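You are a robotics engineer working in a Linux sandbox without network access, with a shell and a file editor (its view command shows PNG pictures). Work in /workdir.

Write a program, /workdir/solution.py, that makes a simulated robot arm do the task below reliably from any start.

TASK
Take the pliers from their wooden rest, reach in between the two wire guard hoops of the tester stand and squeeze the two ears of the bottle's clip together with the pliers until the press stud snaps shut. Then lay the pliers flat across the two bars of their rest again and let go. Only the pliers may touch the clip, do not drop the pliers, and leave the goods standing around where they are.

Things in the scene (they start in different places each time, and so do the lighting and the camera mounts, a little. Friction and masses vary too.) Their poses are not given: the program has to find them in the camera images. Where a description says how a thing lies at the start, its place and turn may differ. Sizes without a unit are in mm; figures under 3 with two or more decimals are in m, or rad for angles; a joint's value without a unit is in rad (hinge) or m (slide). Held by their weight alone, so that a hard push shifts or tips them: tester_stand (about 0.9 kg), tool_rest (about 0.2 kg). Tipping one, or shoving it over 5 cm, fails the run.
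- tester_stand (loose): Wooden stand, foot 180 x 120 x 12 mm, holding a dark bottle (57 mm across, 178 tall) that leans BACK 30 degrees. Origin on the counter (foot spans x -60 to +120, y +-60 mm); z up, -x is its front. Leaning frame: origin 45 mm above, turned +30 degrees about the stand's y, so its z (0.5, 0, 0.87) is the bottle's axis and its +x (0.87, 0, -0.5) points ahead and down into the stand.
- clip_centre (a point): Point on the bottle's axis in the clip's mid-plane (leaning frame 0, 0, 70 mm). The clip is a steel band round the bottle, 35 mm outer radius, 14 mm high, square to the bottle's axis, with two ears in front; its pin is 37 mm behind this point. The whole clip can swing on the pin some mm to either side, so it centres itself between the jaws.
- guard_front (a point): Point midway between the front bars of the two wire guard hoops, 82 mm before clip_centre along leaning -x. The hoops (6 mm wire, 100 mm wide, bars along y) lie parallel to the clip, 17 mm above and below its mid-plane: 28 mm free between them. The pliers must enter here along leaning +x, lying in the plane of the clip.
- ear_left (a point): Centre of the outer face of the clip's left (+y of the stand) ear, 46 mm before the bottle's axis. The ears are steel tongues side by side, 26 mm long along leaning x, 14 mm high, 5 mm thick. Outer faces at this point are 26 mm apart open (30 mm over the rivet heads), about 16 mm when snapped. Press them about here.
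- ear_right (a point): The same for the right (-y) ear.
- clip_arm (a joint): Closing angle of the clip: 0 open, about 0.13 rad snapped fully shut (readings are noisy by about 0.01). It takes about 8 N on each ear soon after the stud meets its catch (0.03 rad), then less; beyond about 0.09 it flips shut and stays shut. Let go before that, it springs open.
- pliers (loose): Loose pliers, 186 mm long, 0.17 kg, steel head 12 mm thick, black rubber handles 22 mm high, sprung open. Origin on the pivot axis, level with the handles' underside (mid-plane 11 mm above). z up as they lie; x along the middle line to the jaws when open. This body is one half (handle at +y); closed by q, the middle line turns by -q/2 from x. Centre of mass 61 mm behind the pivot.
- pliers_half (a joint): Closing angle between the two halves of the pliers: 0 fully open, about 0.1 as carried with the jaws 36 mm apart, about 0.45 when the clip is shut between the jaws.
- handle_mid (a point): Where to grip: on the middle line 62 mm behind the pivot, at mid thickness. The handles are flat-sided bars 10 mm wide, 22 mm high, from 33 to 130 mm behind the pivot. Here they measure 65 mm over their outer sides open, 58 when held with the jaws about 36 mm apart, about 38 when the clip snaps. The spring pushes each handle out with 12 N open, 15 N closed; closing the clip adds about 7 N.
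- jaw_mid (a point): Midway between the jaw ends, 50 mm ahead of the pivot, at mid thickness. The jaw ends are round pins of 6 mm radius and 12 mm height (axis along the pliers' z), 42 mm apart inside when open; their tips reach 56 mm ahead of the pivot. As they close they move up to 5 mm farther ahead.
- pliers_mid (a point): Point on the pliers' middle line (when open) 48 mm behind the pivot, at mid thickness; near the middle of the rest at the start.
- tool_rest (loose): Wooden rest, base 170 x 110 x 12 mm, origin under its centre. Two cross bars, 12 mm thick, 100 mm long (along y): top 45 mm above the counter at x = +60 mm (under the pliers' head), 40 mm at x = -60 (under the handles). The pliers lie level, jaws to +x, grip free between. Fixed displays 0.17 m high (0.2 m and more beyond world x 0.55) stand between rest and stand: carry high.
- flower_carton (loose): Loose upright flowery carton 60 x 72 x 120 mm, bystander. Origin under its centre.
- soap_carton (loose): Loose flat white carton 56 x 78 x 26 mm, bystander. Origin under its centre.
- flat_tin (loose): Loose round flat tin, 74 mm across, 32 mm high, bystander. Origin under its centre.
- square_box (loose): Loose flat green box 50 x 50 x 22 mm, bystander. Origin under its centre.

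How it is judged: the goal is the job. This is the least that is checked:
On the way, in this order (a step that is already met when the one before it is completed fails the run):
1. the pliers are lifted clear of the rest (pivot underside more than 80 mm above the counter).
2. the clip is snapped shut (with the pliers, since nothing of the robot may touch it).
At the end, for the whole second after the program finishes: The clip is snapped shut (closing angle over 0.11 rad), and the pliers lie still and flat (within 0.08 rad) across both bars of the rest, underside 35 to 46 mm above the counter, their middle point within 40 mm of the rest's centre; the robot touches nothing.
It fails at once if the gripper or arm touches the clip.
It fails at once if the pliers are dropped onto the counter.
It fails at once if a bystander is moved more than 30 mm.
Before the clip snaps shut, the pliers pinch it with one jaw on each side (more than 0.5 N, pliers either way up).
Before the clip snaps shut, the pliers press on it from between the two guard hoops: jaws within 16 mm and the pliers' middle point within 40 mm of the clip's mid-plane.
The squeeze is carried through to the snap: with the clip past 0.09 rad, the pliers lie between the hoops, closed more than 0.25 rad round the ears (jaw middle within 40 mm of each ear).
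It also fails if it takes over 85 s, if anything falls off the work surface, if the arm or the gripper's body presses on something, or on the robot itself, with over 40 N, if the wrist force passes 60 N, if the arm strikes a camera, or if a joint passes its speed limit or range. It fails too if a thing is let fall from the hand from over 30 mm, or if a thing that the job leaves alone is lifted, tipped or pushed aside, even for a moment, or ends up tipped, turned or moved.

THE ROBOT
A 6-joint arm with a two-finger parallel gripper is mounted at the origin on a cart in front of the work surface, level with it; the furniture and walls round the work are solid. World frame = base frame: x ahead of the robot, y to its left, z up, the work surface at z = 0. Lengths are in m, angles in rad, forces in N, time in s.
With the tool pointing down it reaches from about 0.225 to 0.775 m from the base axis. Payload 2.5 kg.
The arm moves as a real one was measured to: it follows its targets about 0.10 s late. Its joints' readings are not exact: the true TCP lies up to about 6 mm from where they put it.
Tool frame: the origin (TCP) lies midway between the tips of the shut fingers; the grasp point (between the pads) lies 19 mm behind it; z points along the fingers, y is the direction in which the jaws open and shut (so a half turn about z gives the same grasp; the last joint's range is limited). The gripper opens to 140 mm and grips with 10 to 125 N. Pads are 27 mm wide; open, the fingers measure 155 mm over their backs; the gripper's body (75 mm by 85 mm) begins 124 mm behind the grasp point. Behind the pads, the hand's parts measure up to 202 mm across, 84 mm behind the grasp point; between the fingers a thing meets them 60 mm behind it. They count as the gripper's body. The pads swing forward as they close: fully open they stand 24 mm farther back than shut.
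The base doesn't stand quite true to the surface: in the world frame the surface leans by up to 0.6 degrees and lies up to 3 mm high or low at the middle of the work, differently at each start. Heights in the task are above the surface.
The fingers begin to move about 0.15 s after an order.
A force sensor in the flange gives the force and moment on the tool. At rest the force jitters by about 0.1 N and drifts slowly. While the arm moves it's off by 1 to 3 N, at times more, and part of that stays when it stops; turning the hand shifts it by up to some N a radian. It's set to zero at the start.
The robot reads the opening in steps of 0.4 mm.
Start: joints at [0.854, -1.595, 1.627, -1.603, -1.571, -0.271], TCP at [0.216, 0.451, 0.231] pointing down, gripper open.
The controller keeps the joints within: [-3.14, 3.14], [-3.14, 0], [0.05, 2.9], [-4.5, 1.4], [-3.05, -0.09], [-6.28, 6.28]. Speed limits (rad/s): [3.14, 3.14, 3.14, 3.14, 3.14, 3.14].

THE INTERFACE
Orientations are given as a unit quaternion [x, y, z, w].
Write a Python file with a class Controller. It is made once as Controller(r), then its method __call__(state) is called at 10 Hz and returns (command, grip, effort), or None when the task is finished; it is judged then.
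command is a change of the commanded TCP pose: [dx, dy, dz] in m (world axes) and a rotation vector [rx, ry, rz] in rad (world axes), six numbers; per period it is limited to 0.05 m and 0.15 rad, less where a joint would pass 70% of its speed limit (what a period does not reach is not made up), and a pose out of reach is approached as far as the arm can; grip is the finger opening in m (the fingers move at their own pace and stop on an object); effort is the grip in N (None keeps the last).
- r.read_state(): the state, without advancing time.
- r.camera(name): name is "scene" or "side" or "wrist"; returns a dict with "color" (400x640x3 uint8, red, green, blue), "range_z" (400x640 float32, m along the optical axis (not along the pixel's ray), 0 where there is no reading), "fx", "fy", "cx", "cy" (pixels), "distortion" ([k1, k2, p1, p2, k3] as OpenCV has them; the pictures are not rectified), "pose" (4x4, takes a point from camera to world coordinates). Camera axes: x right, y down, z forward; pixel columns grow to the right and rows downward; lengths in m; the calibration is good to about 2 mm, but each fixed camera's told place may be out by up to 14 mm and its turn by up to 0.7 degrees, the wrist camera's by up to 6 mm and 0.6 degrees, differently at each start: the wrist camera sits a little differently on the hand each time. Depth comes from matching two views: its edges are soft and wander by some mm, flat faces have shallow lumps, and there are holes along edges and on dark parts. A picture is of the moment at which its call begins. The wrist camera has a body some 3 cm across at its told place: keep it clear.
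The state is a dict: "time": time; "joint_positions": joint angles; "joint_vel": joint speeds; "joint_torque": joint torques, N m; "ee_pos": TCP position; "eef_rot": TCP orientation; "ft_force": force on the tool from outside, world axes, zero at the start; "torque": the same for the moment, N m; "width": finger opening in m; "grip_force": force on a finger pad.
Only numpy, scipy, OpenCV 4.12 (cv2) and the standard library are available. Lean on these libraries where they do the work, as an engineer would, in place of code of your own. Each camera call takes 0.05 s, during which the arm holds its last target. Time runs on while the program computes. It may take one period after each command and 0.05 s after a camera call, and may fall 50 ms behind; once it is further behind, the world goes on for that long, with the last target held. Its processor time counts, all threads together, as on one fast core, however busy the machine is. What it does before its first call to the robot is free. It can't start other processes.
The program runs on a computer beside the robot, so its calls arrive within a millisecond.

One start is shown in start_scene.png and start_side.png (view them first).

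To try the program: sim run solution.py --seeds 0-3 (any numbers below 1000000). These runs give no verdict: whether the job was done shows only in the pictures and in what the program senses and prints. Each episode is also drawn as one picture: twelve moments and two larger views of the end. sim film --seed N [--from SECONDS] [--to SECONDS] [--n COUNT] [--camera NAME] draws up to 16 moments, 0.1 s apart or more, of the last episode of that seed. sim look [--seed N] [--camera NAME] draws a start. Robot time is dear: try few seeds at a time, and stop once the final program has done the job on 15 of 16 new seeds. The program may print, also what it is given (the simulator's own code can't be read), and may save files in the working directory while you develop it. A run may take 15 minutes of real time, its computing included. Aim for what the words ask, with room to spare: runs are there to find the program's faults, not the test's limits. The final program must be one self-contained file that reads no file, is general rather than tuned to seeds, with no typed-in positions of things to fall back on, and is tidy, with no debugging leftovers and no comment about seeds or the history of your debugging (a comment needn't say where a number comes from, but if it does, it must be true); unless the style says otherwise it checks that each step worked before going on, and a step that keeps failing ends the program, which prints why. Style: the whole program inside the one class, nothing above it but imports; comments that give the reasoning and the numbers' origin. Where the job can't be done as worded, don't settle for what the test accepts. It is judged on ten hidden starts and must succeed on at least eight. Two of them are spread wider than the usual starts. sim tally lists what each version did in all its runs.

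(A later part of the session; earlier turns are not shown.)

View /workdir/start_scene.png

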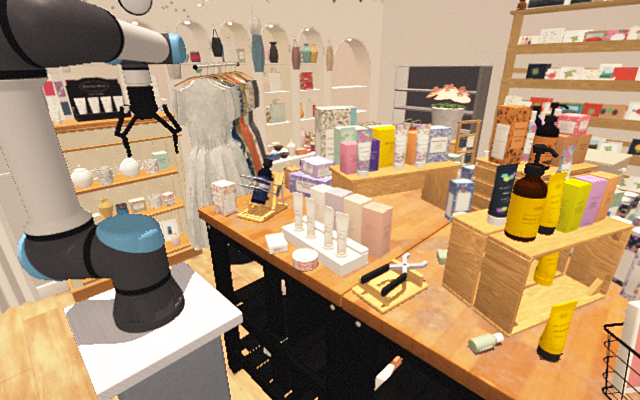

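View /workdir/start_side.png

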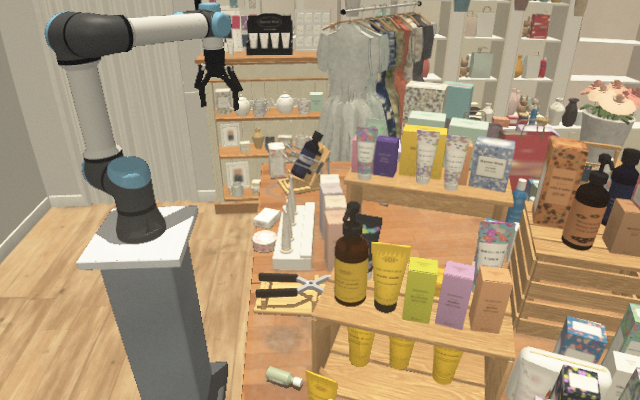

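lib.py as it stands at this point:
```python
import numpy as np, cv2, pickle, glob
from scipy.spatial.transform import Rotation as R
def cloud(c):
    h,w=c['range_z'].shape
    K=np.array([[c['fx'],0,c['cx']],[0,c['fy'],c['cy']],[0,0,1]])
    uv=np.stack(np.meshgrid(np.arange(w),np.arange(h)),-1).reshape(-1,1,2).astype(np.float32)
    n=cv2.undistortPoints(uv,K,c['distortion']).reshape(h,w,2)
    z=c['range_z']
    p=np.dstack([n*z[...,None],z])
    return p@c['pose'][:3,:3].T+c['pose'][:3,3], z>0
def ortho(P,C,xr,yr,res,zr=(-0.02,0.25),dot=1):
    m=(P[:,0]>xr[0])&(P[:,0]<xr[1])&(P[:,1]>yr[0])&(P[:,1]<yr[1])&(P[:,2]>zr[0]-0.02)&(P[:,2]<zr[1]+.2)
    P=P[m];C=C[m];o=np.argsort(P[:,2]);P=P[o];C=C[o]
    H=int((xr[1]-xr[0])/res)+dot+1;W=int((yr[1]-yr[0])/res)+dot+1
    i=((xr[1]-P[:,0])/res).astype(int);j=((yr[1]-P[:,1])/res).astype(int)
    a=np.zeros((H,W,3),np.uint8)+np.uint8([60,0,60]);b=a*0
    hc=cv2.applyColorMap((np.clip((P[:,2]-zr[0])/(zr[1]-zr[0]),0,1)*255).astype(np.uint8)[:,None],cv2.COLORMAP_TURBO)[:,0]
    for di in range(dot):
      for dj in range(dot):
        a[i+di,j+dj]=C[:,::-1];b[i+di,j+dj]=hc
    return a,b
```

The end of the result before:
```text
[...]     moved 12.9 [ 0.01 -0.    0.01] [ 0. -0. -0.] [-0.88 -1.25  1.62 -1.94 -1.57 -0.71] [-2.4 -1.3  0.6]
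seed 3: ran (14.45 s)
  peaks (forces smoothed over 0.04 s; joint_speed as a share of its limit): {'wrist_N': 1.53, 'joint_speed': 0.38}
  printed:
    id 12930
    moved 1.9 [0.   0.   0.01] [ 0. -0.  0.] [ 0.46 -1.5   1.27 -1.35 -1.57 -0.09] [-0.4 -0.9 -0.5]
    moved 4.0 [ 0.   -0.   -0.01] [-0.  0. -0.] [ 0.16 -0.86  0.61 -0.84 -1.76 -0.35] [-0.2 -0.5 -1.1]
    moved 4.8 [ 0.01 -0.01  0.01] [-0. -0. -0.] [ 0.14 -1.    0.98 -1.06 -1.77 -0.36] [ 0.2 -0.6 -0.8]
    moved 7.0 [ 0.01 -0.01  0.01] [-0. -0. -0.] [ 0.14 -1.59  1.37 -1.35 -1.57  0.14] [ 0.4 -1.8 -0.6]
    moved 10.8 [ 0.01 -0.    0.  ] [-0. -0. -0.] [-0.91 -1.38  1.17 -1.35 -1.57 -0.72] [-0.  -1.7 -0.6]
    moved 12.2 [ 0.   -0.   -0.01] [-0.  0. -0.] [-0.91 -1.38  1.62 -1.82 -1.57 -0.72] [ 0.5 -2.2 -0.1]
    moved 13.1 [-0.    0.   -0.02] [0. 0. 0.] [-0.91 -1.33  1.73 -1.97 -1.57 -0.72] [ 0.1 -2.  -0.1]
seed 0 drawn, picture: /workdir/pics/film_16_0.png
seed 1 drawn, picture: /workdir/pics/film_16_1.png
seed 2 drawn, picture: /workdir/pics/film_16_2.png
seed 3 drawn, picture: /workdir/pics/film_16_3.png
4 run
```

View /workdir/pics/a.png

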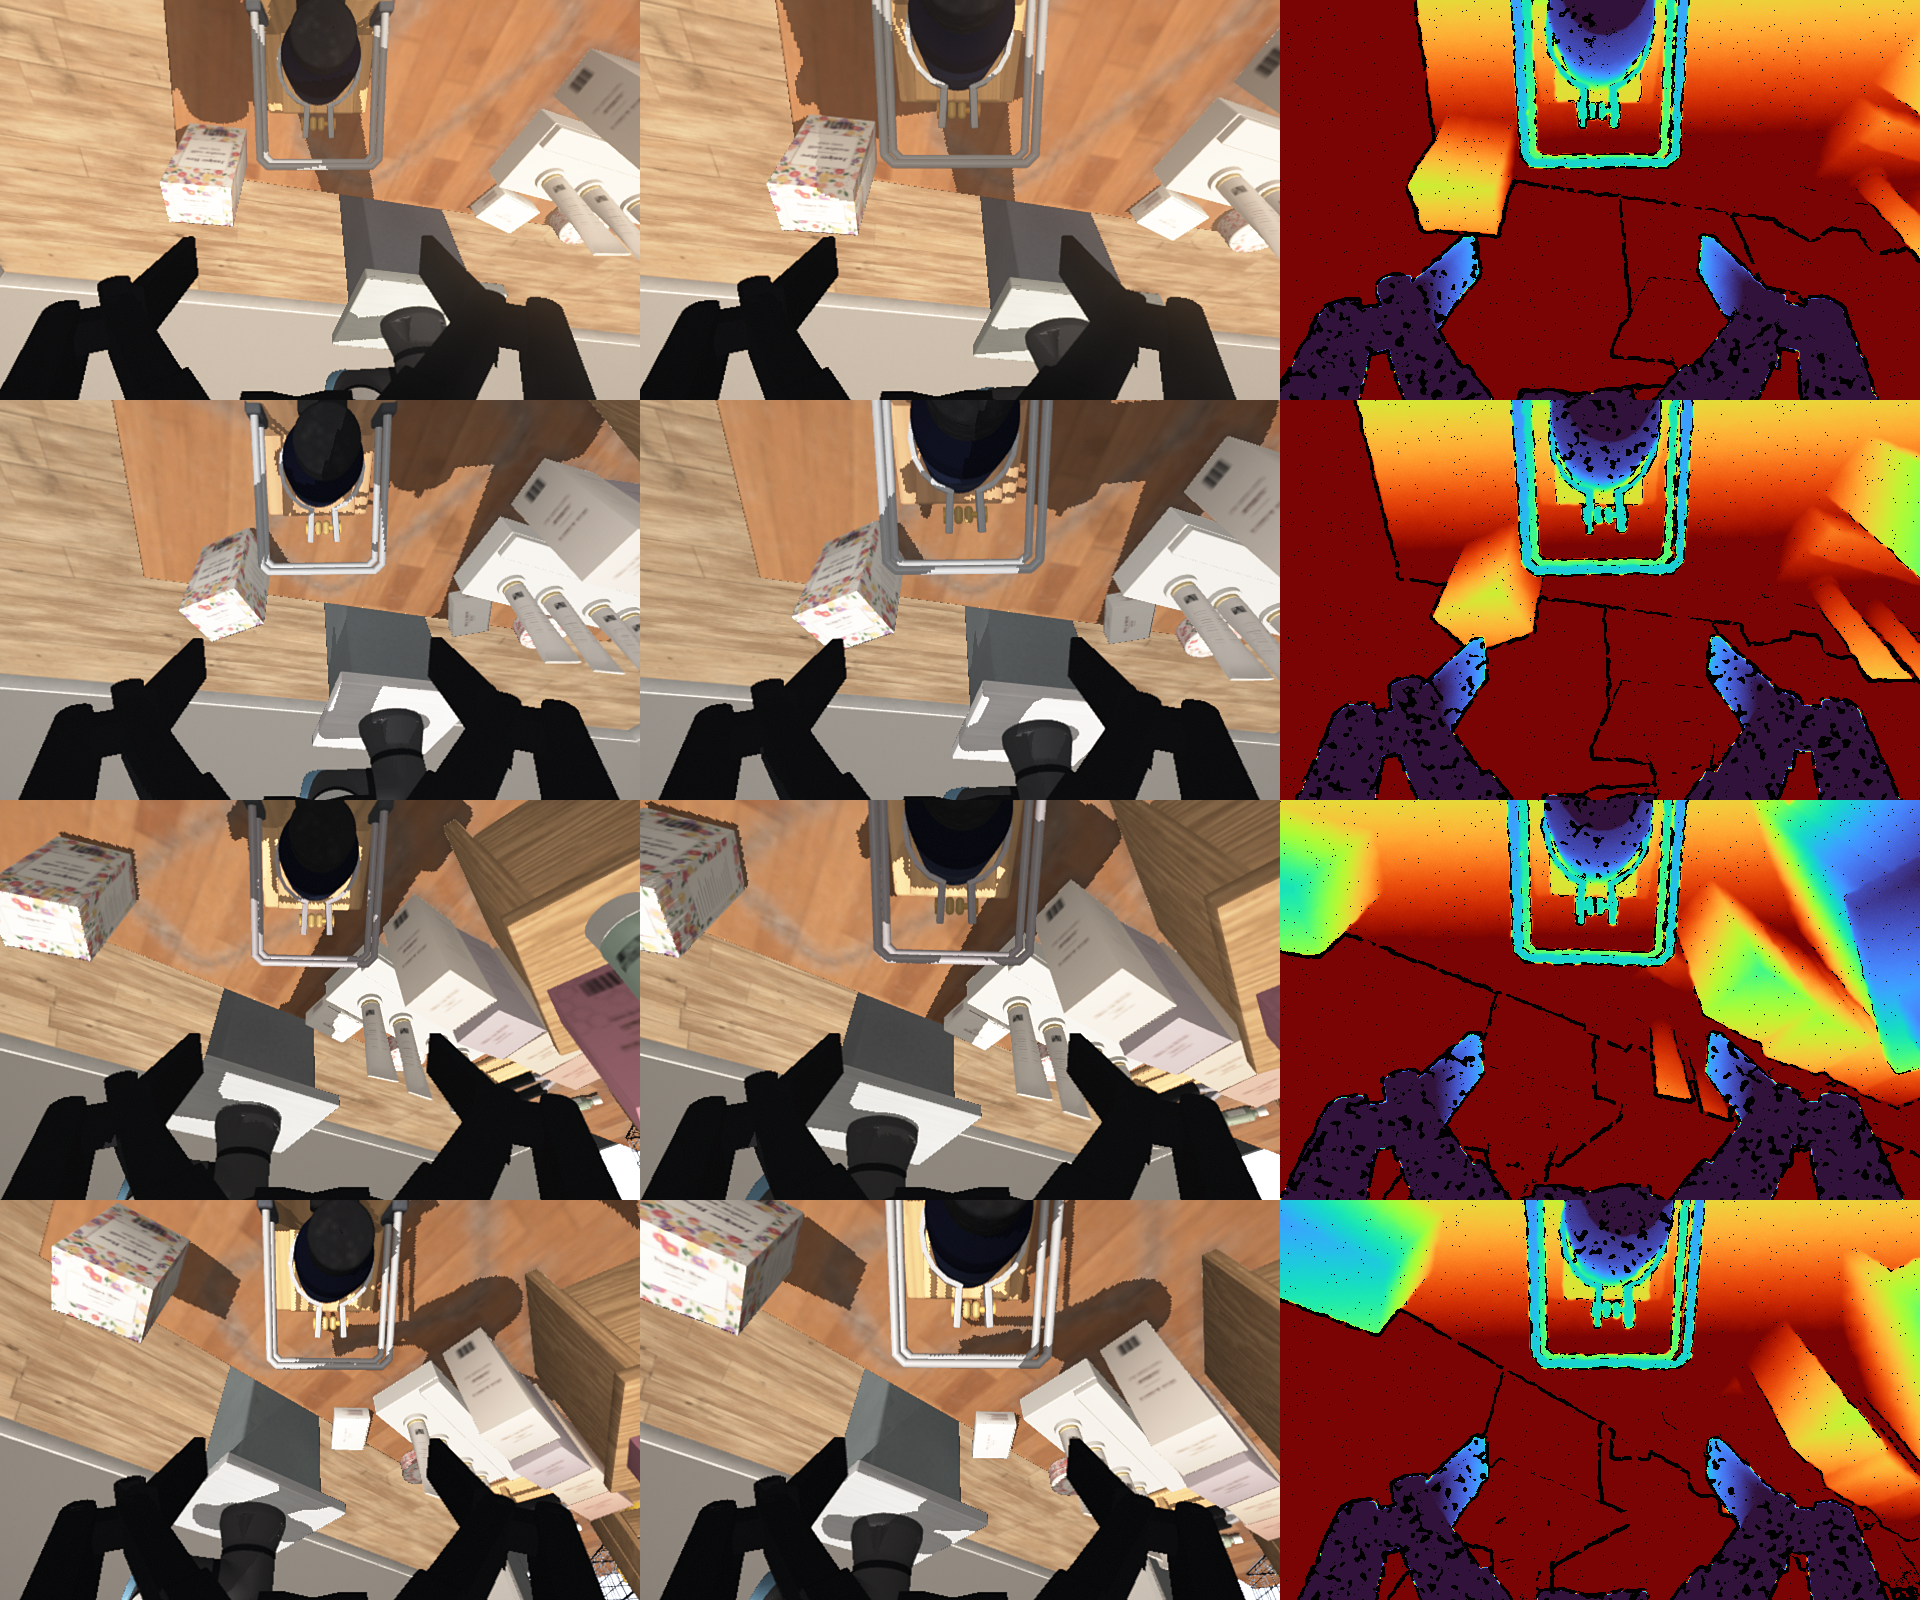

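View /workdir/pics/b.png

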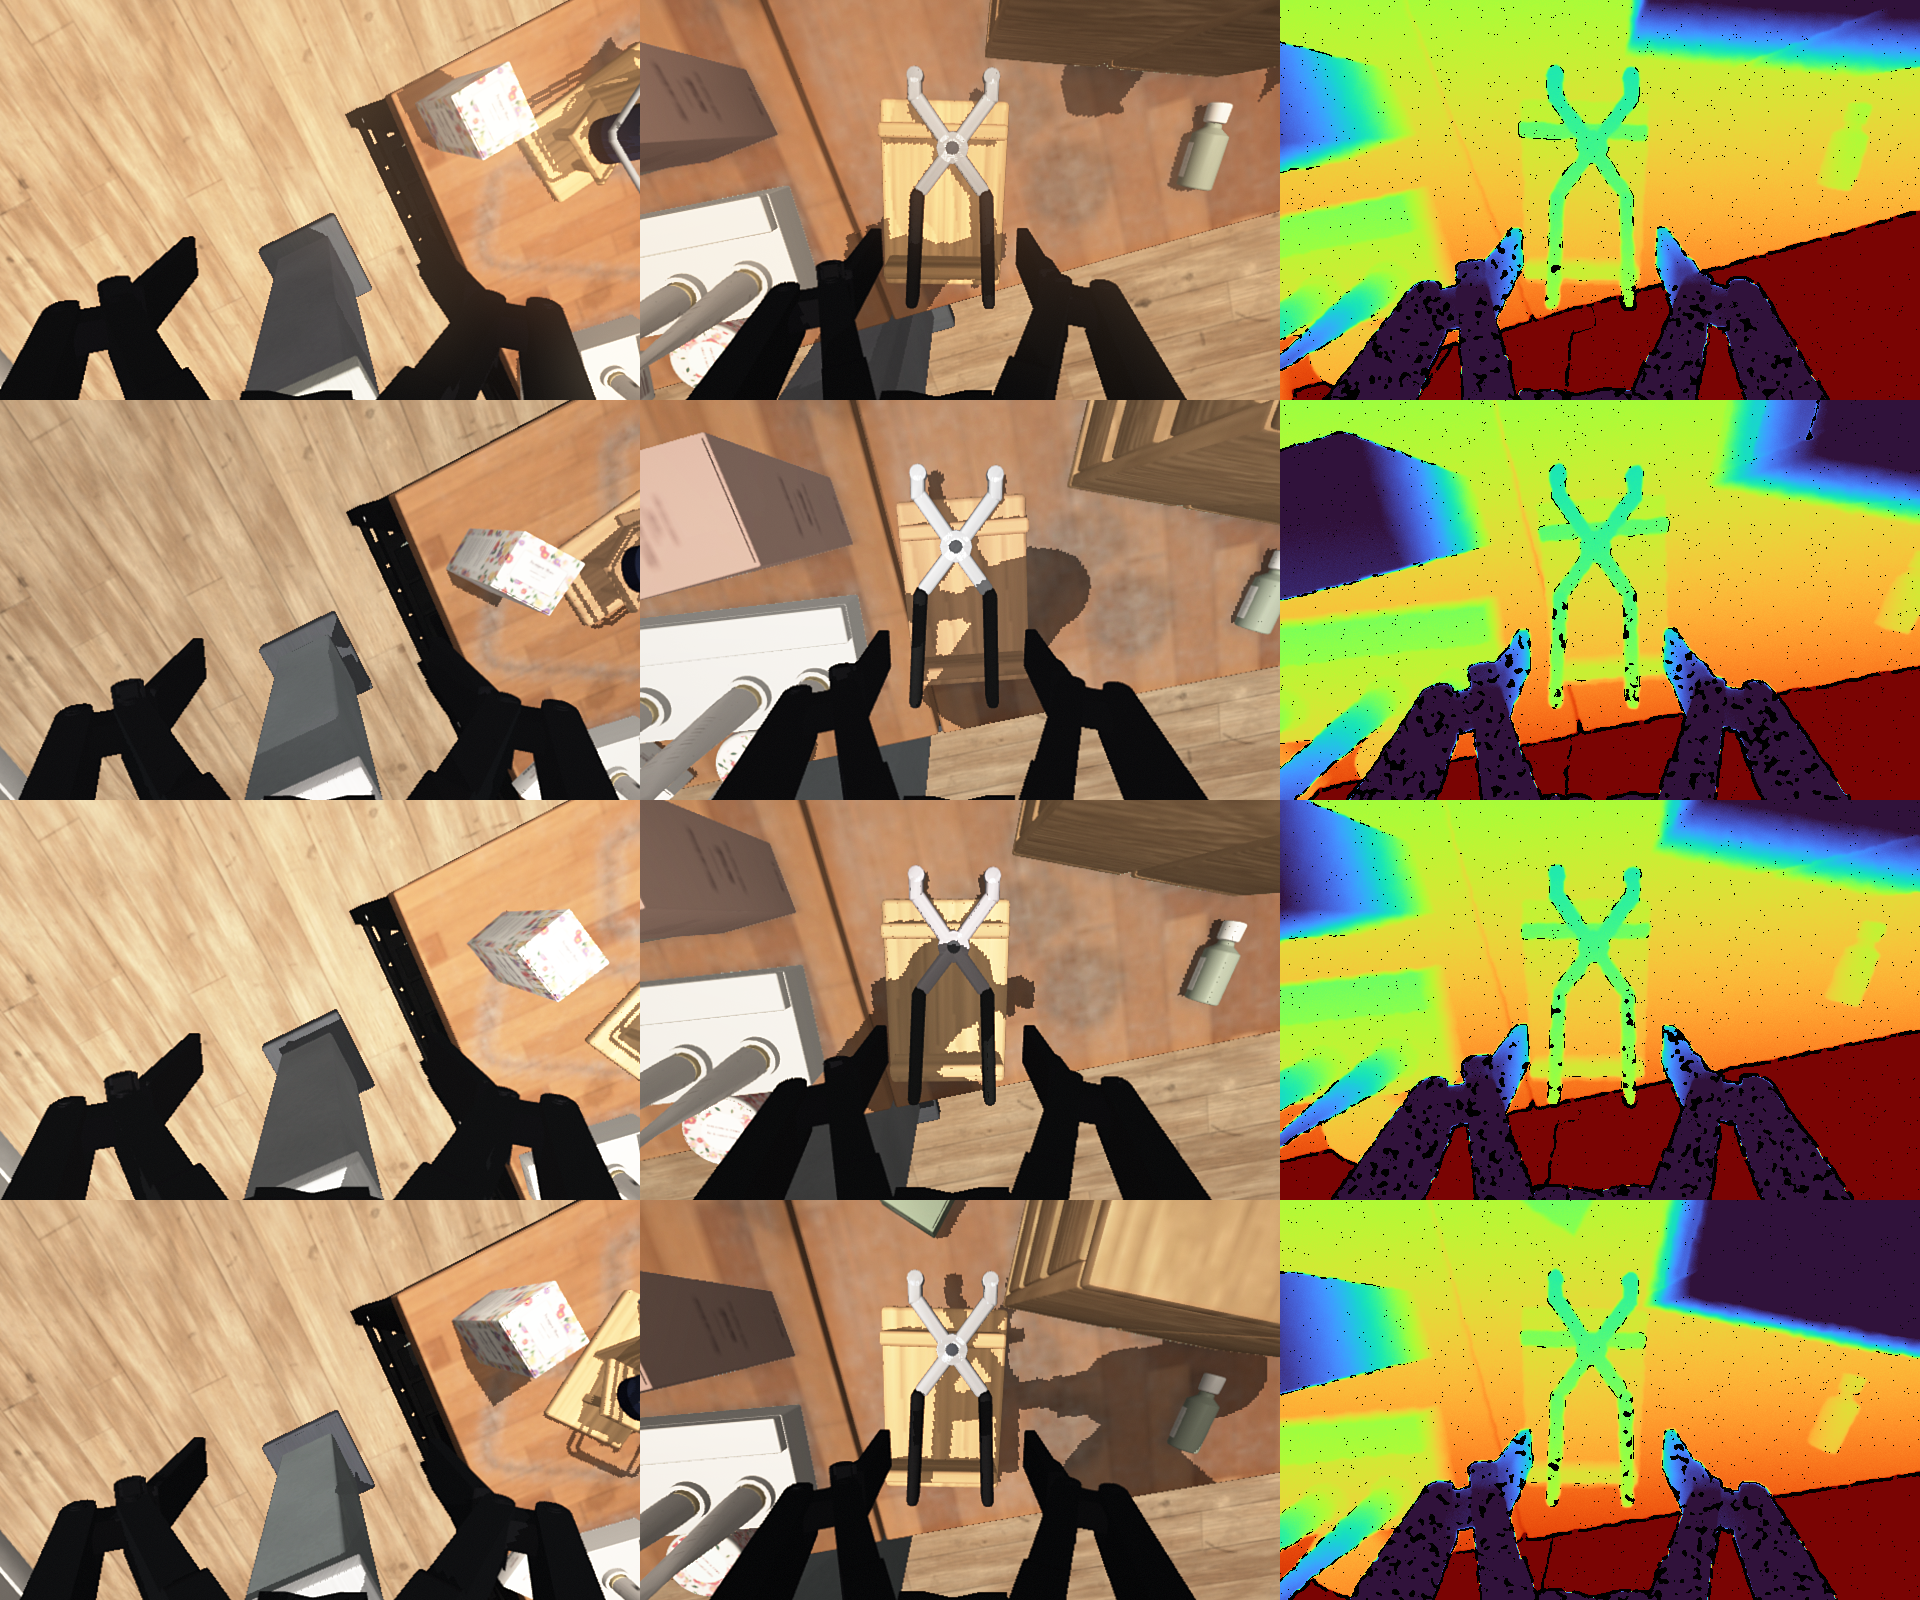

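```bash
cd /workdir; cat > v3.py <<'E'
from lib import *
G={'10536':(.578,.362,13,.512,-.386,-16),'12910':(.597,.312,13,.544,-.332,-11),'12930':(.623,.197,32,.512,-.373,-11),'13730':(.573,.292,41,.546,-.39,-10)}
def plot(P,C,ax,lim,S=4):
    (a0,a1),(b0,b1)=lim
    im=np.zeros(((b1-b0)*S,(a1-a0)*S,3),np.uint8)+np.uint8([90,50,20])
    for a in range(a0,a1,10): im[:,(a-a0)*S]=(0,200,0) if a%50==0 else (120,90,60)
    for b in range(b0+10,b1+1,10): im[(b1-b)*S]=(0,200,0) if b%50==0 else (120,90,60)
    o=np.argsort(P[:,3-sum(ax)])
    for p,c in zip(P[o]*1e3,C[o]): cv2.circle(im,(int((p[ax[0]]-a0)*S),int((b1-p[ax[1]])*S)),1,[int(v) for v in c[::-1]],-1)
    return im
if __name__=='__main__':
  A=[];B=[]
  for k in ('12910','13730'):
    d=pickle.load(open(f'data/p2_{k}.pkl','rb'));cx,cy,yaw,px,py,pyaw=G[k]
    d1=pickle.load(open(f'data/p1_{k}.pkl','rb'))
    L=R.from_euler('ZY',[yaw,30],degrees=True)
    p,m=cloud(d['b']);P=L.inv().apply(p[m]-[cx,cy,.1056]);C=d['b']['color'][m];s=(abs(P[:,1])<.07)&(P[:,2]>-.03)&(P[:,0]>-.1)
    p,m=cloud(d1['s0']);Q=L.inv().apply(p[m]-[cx,cy,.1056]);D=d1['s0']['color'][m];t=(abs(Q[:,1])<.065)&(abs(Q[:,0])<.15)
    A.append(np.vstack([plot(P[s],C[s],(0,1),((-110,80),(-70,70))),plot(P[s],C[s],(0,2),((-110,80),(-30,40))),plot(Q[t],D[t],(0,2),((-110,80),(-130,120)))]))
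    p,m=cloud(d['d']);P=R.from_euler('z',-pyaw,degrees=True).apply(p[m]-[px,py,0]);C=d['d']['color'][m];s=(abs(P[:,1])<.07)&(P[:,2]>.03)&(P[:,2]<.075)&(abs(P[:,0])<.15);t=(abs(P[:,1])<.06)&(P[:,2]>-.02)&(P[:,2]<.12)&(abs(P[:,0])<.15)
    B.append(np.vstack([plot(P[s],C[s],(0,1),((-150,70),(-70,70))),plot(P[t],C[t],(0,2),((-150,70),(-10,110)))]))
  cv2.imwrite('pics/a.png',np.hstack(A));cv2.imwrite('pics/b.png',np.hstack(B))
  im=[]
  for k in G:
    d=pickle.load(open(f'data/p2_{k}.pkl','rb'))
    c=d['start']['color'][...,::-1]
    im.append(np.hstack([c[220:300,160:220],c[220:300,410:470],d['b']['color'][65:145,280:360,::-1]]))
  cv2.imwrite('pics/c.png',cv2.resize(np.vstack([np.hstack(im[:2]),np.hstack(im[2:])]),None,fx=4,fy=4,interpolation=cv2.INTER_NEAREST))
E
python3 v3.py
```

View /workdir/pics/a.png

View /workdir/pics/b.png

View /workdir/pics/c.png

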